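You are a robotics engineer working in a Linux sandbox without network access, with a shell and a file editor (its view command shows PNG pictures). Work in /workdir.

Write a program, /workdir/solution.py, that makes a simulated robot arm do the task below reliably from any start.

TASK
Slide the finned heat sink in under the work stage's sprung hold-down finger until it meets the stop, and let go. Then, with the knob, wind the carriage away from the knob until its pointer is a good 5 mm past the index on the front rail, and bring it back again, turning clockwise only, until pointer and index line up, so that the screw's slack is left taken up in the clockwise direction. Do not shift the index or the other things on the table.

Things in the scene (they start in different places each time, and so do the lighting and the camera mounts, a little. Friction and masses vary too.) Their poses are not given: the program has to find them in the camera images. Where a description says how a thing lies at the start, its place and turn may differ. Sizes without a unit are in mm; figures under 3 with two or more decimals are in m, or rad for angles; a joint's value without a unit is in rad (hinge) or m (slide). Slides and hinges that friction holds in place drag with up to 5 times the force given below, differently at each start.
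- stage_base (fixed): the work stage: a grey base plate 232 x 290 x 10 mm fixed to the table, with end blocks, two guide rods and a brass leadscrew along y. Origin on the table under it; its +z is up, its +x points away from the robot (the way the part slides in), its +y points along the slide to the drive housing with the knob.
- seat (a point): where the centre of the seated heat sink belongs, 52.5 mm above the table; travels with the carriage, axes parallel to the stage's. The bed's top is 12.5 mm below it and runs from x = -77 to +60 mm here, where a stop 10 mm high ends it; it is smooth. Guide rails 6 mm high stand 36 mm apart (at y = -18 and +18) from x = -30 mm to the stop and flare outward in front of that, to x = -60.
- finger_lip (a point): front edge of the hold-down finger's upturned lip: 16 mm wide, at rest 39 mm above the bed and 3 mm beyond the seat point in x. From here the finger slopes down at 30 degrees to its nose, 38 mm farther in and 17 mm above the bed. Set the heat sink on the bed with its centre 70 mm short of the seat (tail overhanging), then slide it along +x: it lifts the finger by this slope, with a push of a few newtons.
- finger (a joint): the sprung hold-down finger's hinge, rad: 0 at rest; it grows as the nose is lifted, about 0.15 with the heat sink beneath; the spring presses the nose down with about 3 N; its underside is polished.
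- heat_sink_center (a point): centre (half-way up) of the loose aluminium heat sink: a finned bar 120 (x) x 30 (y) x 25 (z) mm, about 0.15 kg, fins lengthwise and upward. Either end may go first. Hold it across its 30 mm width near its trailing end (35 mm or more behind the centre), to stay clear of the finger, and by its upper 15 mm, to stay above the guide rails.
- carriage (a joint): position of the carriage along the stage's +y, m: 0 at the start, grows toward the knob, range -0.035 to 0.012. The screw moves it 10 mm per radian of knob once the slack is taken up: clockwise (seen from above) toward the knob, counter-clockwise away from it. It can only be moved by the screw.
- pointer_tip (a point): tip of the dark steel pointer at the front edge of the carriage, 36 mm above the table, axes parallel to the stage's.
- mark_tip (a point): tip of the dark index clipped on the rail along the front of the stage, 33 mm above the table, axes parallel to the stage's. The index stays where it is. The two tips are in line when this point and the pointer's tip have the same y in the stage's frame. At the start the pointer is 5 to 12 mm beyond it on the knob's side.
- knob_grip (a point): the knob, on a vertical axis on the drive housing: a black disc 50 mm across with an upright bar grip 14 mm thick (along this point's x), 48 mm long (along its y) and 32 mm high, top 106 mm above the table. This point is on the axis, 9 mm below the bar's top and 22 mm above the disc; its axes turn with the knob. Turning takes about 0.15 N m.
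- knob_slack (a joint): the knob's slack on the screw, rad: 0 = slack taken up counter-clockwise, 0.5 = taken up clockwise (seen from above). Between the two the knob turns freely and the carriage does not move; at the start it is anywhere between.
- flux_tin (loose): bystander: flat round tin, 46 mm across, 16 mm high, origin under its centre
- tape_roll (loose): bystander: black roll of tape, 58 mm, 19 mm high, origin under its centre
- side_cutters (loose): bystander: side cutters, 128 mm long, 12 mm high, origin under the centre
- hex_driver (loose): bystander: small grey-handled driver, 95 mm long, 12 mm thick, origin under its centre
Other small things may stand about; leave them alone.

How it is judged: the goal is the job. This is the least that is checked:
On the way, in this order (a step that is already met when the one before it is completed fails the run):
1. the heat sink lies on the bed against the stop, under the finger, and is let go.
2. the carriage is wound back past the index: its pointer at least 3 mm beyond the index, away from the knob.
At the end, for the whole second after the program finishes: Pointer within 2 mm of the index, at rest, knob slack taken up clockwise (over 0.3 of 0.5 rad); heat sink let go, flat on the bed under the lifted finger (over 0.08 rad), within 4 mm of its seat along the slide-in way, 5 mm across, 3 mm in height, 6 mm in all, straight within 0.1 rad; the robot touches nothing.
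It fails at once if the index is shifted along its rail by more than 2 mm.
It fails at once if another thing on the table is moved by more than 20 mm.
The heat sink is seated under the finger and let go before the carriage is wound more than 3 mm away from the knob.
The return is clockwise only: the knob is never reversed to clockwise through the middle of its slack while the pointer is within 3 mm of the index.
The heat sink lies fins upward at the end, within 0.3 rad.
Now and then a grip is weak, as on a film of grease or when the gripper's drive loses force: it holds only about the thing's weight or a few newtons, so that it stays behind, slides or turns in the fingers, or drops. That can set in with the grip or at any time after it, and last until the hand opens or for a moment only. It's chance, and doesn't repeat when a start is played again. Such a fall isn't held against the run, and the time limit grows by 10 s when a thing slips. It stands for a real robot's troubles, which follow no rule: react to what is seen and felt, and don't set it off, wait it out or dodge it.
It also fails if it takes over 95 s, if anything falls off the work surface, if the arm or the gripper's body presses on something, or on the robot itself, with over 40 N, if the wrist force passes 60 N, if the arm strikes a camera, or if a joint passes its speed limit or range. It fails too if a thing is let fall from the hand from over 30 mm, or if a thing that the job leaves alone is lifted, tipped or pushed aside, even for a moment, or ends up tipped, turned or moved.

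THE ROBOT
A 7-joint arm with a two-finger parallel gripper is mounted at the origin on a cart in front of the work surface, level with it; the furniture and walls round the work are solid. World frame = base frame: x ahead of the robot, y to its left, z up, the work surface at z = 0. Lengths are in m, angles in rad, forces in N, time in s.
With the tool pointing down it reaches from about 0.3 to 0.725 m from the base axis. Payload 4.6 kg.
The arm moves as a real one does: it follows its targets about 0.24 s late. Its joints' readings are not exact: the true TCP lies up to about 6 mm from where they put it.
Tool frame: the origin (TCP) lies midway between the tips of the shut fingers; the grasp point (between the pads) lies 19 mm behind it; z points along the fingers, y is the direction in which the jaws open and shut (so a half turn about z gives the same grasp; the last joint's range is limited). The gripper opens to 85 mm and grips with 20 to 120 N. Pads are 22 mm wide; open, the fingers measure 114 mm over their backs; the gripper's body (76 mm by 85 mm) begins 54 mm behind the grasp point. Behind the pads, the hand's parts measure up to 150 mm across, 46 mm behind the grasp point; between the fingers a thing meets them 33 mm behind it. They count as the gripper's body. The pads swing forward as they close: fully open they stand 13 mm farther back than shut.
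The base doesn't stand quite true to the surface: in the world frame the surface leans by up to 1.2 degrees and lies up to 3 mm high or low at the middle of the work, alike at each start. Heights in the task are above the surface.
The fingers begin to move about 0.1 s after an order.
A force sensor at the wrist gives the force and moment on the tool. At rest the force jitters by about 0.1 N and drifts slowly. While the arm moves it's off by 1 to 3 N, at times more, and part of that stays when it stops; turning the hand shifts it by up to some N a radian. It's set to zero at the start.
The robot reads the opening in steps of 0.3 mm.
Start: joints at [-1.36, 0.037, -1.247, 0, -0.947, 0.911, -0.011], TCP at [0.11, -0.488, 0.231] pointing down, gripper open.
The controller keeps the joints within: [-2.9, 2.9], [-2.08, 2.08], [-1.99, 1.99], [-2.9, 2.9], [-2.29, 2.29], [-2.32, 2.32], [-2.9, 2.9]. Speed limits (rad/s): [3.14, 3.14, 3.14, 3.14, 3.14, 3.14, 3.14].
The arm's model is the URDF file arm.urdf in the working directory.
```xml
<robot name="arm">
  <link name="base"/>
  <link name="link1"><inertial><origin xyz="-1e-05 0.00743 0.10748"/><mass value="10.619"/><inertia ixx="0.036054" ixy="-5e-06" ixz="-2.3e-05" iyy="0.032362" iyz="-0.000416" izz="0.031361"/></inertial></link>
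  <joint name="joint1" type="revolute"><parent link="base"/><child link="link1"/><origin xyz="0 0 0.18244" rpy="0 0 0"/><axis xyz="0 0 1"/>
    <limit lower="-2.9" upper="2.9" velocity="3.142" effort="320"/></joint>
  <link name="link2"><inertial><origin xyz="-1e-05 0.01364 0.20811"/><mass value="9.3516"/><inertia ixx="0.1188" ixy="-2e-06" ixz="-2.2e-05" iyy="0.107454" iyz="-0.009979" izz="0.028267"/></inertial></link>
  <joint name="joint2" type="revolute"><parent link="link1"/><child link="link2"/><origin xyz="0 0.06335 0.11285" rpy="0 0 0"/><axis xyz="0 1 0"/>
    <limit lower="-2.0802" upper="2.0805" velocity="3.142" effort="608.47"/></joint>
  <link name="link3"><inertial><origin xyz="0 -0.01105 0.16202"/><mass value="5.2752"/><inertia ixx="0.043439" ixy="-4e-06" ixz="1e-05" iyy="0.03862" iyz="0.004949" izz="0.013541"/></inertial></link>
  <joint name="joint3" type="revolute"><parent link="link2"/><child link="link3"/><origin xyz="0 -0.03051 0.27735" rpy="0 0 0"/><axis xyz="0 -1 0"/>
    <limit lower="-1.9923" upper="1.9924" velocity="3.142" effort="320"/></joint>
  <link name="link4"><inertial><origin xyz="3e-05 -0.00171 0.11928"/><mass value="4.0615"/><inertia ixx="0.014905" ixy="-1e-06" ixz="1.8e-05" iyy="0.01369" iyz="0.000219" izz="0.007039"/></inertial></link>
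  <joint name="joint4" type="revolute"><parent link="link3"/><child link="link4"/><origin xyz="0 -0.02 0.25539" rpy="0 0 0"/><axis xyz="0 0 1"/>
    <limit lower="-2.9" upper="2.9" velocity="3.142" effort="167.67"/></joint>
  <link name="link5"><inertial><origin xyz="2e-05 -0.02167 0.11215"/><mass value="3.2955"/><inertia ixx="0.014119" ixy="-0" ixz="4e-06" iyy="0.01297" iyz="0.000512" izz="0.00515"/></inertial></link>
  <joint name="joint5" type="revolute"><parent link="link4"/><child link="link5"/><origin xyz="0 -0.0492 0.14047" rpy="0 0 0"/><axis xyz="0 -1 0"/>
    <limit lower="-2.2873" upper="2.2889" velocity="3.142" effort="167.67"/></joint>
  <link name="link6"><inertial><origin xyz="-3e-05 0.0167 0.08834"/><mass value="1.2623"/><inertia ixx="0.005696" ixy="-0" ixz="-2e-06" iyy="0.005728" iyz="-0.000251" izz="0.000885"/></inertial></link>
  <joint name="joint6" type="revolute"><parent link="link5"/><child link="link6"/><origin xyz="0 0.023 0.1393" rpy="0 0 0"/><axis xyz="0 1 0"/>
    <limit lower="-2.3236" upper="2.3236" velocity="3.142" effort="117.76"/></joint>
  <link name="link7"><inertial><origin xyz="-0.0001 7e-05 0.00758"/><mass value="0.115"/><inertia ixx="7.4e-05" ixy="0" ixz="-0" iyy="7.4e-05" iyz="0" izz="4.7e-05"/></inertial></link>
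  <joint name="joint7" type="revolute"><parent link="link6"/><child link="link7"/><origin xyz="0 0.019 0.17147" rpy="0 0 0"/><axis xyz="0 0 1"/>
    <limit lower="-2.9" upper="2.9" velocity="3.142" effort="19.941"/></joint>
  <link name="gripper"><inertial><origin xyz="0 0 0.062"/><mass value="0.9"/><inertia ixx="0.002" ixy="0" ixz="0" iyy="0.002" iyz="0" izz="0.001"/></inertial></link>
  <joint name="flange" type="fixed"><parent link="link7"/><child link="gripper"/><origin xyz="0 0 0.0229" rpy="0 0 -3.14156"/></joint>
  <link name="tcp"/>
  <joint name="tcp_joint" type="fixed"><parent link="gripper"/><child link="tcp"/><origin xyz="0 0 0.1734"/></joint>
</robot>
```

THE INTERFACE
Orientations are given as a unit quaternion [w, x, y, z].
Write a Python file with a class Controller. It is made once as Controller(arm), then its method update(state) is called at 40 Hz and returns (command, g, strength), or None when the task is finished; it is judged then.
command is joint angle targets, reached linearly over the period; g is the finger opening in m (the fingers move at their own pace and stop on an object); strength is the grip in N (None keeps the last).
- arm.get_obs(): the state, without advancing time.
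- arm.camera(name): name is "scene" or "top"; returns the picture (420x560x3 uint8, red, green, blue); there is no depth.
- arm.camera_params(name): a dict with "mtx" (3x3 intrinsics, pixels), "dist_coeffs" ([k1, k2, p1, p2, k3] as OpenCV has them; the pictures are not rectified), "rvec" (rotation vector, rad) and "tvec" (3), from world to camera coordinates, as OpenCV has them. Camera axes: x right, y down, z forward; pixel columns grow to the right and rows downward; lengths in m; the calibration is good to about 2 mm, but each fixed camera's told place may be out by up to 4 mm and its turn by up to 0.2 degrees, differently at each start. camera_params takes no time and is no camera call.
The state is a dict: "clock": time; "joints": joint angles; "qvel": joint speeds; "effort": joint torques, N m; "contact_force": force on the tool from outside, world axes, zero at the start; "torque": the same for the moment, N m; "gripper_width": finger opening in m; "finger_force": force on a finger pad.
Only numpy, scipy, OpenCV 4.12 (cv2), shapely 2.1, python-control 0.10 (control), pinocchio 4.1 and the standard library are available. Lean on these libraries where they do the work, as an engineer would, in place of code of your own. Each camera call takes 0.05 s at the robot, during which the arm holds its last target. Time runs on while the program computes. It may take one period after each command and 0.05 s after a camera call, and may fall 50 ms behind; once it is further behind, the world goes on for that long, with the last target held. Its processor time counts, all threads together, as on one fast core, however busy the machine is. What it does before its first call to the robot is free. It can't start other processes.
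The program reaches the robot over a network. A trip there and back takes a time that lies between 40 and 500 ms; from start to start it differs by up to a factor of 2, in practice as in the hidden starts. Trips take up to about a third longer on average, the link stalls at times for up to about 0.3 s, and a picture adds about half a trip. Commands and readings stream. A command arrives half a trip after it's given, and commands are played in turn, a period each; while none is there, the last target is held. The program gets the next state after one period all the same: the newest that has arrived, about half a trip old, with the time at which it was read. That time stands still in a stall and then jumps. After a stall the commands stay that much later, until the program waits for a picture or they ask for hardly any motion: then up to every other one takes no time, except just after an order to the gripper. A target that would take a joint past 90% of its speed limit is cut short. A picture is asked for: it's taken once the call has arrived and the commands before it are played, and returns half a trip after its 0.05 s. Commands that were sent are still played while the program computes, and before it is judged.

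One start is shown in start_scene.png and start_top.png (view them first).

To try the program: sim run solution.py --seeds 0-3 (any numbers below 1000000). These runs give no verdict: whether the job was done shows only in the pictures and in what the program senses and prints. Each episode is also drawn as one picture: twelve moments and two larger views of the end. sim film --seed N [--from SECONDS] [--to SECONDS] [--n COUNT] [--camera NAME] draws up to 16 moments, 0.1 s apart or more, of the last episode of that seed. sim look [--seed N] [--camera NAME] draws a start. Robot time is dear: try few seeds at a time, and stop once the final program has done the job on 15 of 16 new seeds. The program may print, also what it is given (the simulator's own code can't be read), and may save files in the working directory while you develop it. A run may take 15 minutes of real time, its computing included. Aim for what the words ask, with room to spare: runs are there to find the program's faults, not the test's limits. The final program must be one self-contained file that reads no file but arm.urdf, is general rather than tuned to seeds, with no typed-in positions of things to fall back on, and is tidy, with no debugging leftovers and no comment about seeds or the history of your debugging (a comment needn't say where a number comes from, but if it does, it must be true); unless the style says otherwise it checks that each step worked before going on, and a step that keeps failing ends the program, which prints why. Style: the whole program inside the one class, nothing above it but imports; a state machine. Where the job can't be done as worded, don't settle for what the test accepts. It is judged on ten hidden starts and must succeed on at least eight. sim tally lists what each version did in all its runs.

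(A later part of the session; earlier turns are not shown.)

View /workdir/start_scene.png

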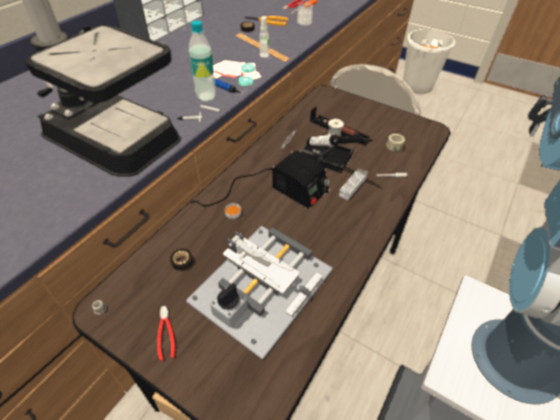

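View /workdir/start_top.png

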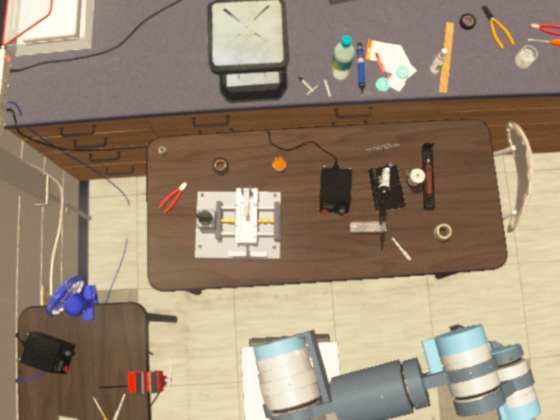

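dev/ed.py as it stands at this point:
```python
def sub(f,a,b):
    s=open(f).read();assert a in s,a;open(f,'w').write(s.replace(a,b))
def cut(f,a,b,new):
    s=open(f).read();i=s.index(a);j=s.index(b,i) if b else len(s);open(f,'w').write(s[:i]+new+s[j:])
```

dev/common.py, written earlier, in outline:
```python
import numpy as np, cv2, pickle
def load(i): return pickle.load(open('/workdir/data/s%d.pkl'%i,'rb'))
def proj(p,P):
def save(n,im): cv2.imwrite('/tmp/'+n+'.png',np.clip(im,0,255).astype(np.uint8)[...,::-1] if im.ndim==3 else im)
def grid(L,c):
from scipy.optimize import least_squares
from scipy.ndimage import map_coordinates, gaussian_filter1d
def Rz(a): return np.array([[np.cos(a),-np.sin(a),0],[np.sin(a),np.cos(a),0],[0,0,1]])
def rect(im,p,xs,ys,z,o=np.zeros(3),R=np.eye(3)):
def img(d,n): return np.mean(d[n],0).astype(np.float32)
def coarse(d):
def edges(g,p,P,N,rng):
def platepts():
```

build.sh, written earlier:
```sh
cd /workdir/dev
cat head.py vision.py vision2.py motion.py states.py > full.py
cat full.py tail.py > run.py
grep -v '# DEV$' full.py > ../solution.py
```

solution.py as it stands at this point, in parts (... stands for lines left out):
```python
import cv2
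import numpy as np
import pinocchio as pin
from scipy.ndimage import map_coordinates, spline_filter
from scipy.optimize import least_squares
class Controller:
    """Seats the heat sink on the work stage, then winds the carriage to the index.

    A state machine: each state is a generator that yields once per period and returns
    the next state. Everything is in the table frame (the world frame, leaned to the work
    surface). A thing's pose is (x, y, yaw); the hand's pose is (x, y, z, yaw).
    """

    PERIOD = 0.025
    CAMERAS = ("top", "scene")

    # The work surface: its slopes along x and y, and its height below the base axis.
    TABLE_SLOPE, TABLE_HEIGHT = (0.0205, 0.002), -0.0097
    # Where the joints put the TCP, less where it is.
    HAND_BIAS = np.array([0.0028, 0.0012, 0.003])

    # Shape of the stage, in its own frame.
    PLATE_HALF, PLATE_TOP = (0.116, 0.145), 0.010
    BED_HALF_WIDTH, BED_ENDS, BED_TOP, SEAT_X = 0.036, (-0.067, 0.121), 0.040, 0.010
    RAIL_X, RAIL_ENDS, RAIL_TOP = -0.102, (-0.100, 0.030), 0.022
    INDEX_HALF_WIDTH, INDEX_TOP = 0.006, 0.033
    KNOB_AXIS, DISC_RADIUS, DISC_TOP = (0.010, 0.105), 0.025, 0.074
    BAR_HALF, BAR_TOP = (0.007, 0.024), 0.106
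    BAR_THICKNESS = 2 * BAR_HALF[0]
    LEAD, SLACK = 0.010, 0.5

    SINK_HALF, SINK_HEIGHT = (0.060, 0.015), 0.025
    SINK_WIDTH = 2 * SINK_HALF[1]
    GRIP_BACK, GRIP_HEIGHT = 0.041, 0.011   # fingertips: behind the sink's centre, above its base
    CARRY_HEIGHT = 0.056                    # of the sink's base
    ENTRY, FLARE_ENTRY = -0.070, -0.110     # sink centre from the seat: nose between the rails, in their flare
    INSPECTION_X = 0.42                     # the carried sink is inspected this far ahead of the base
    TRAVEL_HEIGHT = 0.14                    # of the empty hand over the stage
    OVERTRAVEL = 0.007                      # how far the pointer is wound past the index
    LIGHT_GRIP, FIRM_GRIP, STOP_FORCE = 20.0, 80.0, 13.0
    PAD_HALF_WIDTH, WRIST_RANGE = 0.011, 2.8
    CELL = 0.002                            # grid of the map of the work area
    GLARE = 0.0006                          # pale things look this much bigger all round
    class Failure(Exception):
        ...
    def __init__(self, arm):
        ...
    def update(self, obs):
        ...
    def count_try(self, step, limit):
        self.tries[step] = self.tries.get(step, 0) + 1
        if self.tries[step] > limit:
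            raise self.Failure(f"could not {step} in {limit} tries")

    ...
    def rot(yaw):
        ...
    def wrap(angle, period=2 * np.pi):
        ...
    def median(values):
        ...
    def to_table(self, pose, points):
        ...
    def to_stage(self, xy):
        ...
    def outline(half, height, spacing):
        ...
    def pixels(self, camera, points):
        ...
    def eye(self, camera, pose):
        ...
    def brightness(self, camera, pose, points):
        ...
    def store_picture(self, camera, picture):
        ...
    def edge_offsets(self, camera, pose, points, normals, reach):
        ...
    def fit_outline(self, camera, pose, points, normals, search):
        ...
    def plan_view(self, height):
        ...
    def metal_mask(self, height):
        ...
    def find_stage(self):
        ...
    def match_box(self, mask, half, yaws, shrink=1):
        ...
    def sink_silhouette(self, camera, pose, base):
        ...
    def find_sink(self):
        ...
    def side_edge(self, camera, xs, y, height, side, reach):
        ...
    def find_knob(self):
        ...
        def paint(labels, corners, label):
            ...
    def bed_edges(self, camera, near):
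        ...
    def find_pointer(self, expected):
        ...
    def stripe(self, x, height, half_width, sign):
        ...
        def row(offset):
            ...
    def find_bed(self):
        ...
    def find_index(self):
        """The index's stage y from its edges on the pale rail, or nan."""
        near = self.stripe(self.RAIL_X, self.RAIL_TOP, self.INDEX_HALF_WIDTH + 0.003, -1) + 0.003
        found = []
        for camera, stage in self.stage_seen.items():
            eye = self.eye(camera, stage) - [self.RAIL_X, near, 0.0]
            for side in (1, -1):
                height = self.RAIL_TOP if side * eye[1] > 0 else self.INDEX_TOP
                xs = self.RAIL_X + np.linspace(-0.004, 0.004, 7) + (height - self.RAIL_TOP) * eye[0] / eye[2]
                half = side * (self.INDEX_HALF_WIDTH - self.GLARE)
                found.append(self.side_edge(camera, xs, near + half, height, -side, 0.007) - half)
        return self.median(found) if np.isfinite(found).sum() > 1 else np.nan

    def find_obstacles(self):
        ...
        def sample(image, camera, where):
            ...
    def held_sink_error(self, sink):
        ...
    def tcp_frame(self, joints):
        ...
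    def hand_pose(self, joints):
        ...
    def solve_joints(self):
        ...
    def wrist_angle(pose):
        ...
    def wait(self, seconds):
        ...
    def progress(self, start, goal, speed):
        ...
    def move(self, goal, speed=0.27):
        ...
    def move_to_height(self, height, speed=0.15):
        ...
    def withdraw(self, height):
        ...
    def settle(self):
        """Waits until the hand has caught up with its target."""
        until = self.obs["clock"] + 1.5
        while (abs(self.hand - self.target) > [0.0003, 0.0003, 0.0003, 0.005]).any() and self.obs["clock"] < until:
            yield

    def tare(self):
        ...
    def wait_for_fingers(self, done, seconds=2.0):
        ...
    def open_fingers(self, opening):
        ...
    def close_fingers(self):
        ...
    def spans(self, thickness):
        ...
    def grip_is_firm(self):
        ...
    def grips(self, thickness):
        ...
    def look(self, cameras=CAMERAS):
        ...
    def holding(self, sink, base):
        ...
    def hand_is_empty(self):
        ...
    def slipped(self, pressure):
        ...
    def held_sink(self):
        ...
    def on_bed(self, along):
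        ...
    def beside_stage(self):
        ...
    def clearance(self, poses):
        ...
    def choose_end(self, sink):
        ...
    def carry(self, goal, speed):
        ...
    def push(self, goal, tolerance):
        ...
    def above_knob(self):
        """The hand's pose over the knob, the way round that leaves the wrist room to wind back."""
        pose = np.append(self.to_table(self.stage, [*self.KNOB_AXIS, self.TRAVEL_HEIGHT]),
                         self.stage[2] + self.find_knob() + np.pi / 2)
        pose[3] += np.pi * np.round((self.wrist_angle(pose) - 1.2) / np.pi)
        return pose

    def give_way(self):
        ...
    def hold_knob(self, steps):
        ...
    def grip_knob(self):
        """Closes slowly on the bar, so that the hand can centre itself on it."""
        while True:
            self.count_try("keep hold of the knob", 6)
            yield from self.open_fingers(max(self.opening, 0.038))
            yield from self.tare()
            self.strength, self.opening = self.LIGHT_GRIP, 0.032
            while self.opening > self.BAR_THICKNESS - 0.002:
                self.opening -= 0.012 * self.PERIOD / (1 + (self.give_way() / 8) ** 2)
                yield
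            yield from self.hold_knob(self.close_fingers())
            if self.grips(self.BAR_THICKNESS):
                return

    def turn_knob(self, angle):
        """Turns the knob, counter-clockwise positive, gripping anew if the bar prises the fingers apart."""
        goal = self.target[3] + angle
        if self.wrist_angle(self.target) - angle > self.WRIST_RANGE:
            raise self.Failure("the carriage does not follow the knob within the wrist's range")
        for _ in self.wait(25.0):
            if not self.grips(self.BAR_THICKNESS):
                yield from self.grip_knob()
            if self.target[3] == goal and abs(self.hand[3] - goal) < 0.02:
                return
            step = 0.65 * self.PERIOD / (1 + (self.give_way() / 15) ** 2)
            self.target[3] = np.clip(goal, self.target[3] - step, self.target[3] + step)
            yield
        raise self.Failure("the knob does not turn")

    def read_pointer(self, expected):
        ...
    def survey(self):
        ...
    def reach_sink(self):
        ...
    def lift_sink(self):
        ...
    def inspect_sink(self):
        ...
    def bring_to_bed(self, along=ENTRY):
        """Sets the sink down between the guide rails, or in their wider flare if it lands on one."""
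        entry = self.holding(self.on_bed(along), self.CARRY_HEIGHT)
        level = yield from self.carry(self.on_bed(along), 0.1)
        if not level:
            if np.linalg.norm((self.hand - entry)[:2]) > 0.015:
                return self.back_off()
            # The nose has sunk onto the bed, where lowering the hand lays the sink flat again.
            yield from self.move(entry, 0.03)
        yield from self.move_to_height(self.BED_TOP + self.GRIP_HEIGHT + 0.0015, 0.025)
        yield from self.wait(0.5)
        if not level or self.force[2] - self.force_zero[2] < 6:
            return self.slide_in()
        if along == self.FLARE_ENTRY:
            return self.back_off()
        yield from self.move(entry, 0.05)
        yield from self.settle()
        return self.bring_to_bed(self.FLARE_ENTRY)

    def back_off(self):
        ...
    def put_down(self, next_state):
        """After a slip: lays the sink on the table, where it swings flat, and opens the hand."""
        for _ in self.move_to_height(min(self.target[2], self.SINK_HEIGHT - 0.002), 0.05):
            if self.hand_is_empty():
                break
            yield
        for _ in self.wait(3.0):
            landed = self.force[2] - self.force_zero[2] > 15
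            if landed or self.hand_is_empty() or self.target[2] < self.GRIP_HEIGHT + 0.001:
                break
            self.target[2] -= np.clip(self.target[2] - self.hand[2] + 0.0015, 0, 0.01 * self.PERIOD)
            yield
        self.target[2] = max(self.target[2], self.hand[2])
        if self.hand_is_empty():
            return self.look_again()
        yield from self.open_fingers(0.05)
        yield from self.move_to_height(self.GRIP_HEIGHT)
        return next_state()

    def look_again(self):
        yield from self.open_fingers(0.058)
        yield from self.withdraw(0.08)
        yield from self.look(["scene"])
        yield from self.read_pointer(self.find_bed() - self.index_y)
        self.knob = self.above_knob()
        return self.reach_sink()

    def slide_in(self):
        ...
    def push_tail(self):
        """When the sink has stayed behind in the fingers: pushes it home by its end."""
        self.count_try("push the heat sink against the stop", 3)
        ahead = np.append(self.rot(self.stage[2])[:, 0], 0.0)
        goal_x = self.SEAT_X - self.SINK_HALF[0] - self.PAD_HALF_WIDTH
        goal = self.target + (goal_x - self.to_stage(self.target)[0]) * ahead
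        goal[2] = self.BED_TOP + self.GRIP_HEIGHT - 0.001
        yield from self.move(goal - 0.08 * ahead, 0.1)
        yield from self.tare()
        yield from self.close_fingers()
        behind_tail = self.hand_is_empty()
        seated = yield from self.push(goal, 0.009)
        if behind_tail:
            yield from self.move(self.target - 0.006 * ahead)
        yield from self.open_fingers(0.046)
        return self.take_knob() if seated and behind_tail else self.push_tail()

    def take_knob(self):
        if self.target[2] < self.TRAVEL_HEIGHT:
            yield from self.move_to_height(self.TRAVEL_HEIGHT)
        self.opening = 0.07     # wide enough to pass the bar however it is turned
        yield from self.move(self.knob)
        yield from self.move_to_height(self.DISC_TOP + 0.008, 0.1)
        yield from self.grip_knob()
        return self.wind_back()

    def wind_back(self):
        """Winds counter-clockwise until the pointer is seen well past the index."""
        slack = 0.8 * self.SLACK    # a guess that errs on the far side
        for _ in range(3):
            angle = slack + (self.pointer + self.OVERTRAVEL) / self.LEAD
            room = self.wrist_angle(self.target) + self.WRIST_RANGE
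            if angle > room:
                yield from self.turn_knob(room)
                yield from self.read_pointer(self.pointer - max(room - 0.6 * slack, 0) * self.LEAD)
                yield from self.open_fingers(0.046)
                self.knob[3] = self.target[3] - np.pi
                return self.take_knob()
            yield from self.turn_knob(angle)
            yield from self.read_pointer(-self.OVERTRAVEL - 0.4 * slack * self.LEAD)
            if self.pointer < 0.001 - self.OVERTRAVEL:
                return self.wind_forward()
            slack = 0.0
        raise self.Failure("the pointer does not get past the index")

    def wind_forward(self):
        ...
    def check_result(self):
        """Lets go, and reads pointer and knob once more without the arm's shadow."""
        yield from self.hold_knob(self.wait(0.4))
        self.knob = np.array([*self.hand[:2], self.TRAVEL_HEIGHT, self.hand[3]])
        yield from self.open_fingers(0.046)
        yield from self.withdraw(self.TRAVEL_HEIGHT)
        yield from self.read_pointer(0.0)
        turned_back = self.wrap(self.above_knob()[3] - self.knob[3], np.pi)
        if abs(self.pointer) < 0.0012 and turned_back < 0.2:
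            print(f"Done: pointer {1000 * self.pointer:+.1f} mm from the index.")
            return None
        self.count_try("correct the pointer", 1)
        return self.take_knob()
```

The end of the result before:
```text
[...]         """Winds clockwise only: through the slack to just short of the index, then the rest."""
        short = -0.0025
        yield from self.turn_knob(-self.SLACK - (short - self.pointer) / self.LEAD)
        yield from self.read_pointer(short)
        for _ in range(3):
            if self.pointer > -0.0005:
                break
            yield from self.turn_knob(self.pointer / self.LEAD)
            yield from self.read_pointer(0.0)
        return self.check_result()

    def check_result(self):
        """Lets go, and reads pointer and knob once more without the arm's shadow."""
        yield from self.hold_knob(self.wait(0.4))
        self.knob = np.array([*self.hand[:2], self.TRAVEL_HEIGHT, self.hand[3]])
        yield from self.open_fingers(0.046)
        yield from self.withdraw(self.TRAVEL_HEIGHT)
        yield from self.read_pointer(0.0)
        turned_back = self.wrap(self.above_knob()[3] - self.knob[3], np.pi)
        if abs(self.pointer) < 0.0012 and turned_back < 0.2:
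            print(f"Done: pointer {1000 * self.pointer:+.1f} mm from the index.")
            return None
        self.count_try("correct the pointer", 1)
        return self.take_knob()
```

```bash
cd /workdir/dev; python3 - <<'E'
from ed import *
sub('motion.py','''        pose[3] += np.pi * np.round((self.wrist_angle(pose) - 1.2) / np.pi)
''','''        winding = self.SLACK + (self.pointer + self.OVERTRAVEL) / self.LEAD
        pose[3] += np.pi * np.round((self.wrist_angle(pose) - winding / 2) / np.pi)
''')
sub('motion.py','''        while True:
            self.count_try("keep''','''        while True:
            self.count_try("keep''')
sub('motion.py','''                yield from self.grip_knob()
''','''                print("The grip on the knob is weak: gripping anew.")
                yield from self.grip_knob()
''')
sub('motion.py','gripping anew if the bar prises the fingers apart','gripping anew if the grip gives')
sub('motion.py','''        until = self.obs["clock"] + 1.5
        while (abs(self.hand - self.target) > [0.0003, 0.0003, 0.0003, 0.005]).any() and self.obs["clock"] < until:
''','''        for _ in self.wait(1.5):
            if (abs(self.hand - self.target) < [0.0003, 0.0003, 0.0003, 0.005]).all():
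                return
''')
sub('head.py','PERIOD = 0.025','PERIOD, TIME_LIMIT = 0.025, 95.0')
sub('head.py','''    # The work surface: its slopes along x and y, and its height below the base axis.
''','''    # Calibration of the cell. The work surface: its slopes along x and y, and its z at the base axis.
''')
sub('head.py','    # Where the joints put the TCP, less where it is.','    # Where the joints put the TCP, less where the cameras would.')
sub('head.py','could not {step} in {limit} tries','repeatedly failed to {step}')
sub('head.py','    LEAD, SLACK = 0.010, 0.5','    LEAD, SLACK = 0.010, 0.5                # of the screw: m per rad, and rad')
sub('states.py','''        self.count_try("correct the pointer", 1)
''','''        print(f"Pointer {1000 * self.pointer:+.1f} mm from the index, knob {turned_back:+.2f} rad back.")
        self.count_try("line the pointer up", 1)
        if self.obs["clock"] > self.TIME_LIMIT - 25.0:
            raise self.Failure("no time is left to wind again")
''')
sub('states.py','''and opens the hand."""
''','''and opens the hand."""
        print("The heat sink is not held soundly: putting it down.")
''')
sub('states.py','''    def look_again(self):
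''','''    def look_again(self):
        print("Looking afresh for the heat sink, the carriage and the knob.")
''')
sub('states.py','''        if along == self.FLARE_ENTRY:
''','''        print("The heat sink did not go down between the rails.")
        if along == self.FLARE_ENTRY:
''')
sub('states.py','''        self.count_try("push the heat sink against the stop", 3)
''','''        self.count_try("push the heat sink against the stop", 3)
        print("The stop was not felt: pushing the heat sink by its end.")
''')
sub('states.py','''                return self.wind_forward()
''','''                print(f"Wound back: pointer {-1000 * self.pointer:.1f} mm past the index.")
                return self.wind_forward()
''')
sub('states.py','''            if angle > room:
''','''            if angle > room:    # wind as far as the wrist goes, then take the bar the other way round
''')
sub('vision2.py','''        near = self.stripe(self.RAIL_X''','''        # Seen from the knob's side, the index also hides some of the rail beyond it.
        near = self.stripe(self.RAIL_X''')
E
sh build.sh; cd ..; grep -n 'say\|DEV\|dbg' solution.py; sim run solution.py --seeds 100-103
```

```text
seed 100: ran (43.13 s, 0.98 s of it while the program computed)
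  peaks (forces smoothed over 0.04 s; joint_speed as a share of its limit): {'wrist_N': 21.66, 'joint_speed': 0.51}
  printed:
    Wound back: pointer 9.3 mm past the index.
    Done: pointer -0.4 mm from the index.
seed 101: ran (50.22 s, 0.99 s of it while the program computed)
  peaks (forces smoothed over 0.04 s; joint_speed as a share of its limit): {'wrist_N': 25.71, 'joint_speed': 0.5}
  printed:
    The heat sink is not held soundly: putting it down.
    Wound back: pointer 10.7 mm past the index.
    Done: pointer +0.0 mm from the index.
seed 102: ran (42.57 s, 0.99 s of it while the program computed)
  peaks (forces smoothed over 0.04 s; joint_speed as a share of its limit): {'wrist_N': 22.9, 'joint_speed': 0.52}
  printed:
    Wound back: pointer 8.1 mm past the index.
    Done: pointer -0.1 mm from the index.
seed 103: ran (43.89 s, 0.97 s of it while the program computed)
  peaks (forces smoothed over 0.04 s; joint_speed as a share of its limit): {'wrist_N': 21.7, 'joint_speed': 0.52}
  printed:
    Wound back: pointer 9.9 mm past the index.
    Done: pointer +0.2 mm from the index.
seed 100 drawn, picture: /workdir/pics/film_36_100.png
seed 101 drawn, picture: /workdir/pics/film_36_101.png
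seed 102 drawn, picture: /workdir/pics/film_36_102.png
seed 103 drawn, picture: /workdir/pics/film_36_103.png
4 run
```

```bash
cd /workdir; sim run solution.py --seeds 104-109 | grep -v 'drawn\|printed'; cat > dev/ends.py <<'E'
from common import *
import sys,glob
L=[]
for s in range(int(sys.argv[1]),int(sys.argv[2])+1):
    a=cv2.imread(sorted(glob.glob('/workdir/pics/film_*_%d.png'%s))[-1])[675:,:,::-1]
    for im,box,r in((a[:,600:],(230,230,380,400),85),(a[:,:600],(200,190,320,280),52)):
        f=im.astype(float);m=(f.min(2)>95)*1.;k=cv2.blur(m,(r,r))-cv2.blur(m,(2*r,2*r));x0,y0,x1,y1=box
        v,u=np.unravel_index(k[y0:y1,x0:x1].argmax(),(y1-y0,x1-x0))
        c=cv2.resize(cv2.getRectSubPix(np.ascontiguousarray(im),(2*r,2*r),(float(u+x0),float(v+y0))),(480,480),interpolation=cv2.INTER_CUBIC);cv2.putText(c,str(s),(5,20),0,.7,(0,255,0),2);L.append(c)
save('a',grid(L,4))
E
cd dev; python3 ends.py 100 109
```

View /tmp/a.png

```text
seed 104: stopped at 3.38 s: the arm or the gripper's body pressed on something with over 40 N (gripper body on solder_iron_c0) (3.38 s, 0.88 s of it while the program computed)
  peaks (forces smoothed over 0.04 s; joint_speed as a share of its limit): {'wrist_N': 51.75, 'joint_speed': 0.52}
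seed 105: ran (45.82 s, 1.02 s of it while the program computed)
  peaks (forces smoothed over 0.04 s; joint_speed as a share of its limit): {'wrist_N': 22.9, 'joint_speed': 0.52}
    Wound back: pointer 10.7 mm past the index.
    Done: pointer +0.2 mm from the index.
seed 106: ran (45.28 s, 0.97 s of it while the program computed)
  peaks (forces smoothed over 0.04 s; joint_speed as a share of its limit): {'wrist_N': 21.38, 'joint_speed': 0.51}
    Wound back: pointer 11.1 mm past the index.
    Done: pointer +0.1 mm from the index.
seed 107: ran (52.28 s, 0.98 s of it while the program computed)
  peaks (forces smoothed over 0.04 s; joint_speed as a share of its limit): {'wrist_N': 27.33, 'joint_speed': 0.53}
    The heat sink is not held soundly: putting it down.
    The heat sink is not held soundly: putting it down.
    Wound back: pointer 7.0 mm past the index.
    Done: pointer +0.1 mm from the index.
seed 108: ran (45.36 s, 0.98 s of it while the program computed)
  peaks (forces smoothed over 0.04 s; joint_speed as a share of its limit): {'wrist_N': 22.86, 'joint_speed': 0.52}
    Wound back: pointer 8.0 mm past the index.
    Done: pointer -0.5 mm from the index.
seed 109: ran (45.56 s, 0.93 s of it while the program computed)
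  peaks (forces smoothed over 0.04 s; joint_speed as a share of its limit): {'wrist_N': 22.74, 'joint_speed': 0.55}
    Wound back: pointer 7.1 mm past the index.
    Done: pointer +0.2 mm from the index.
6 run
```

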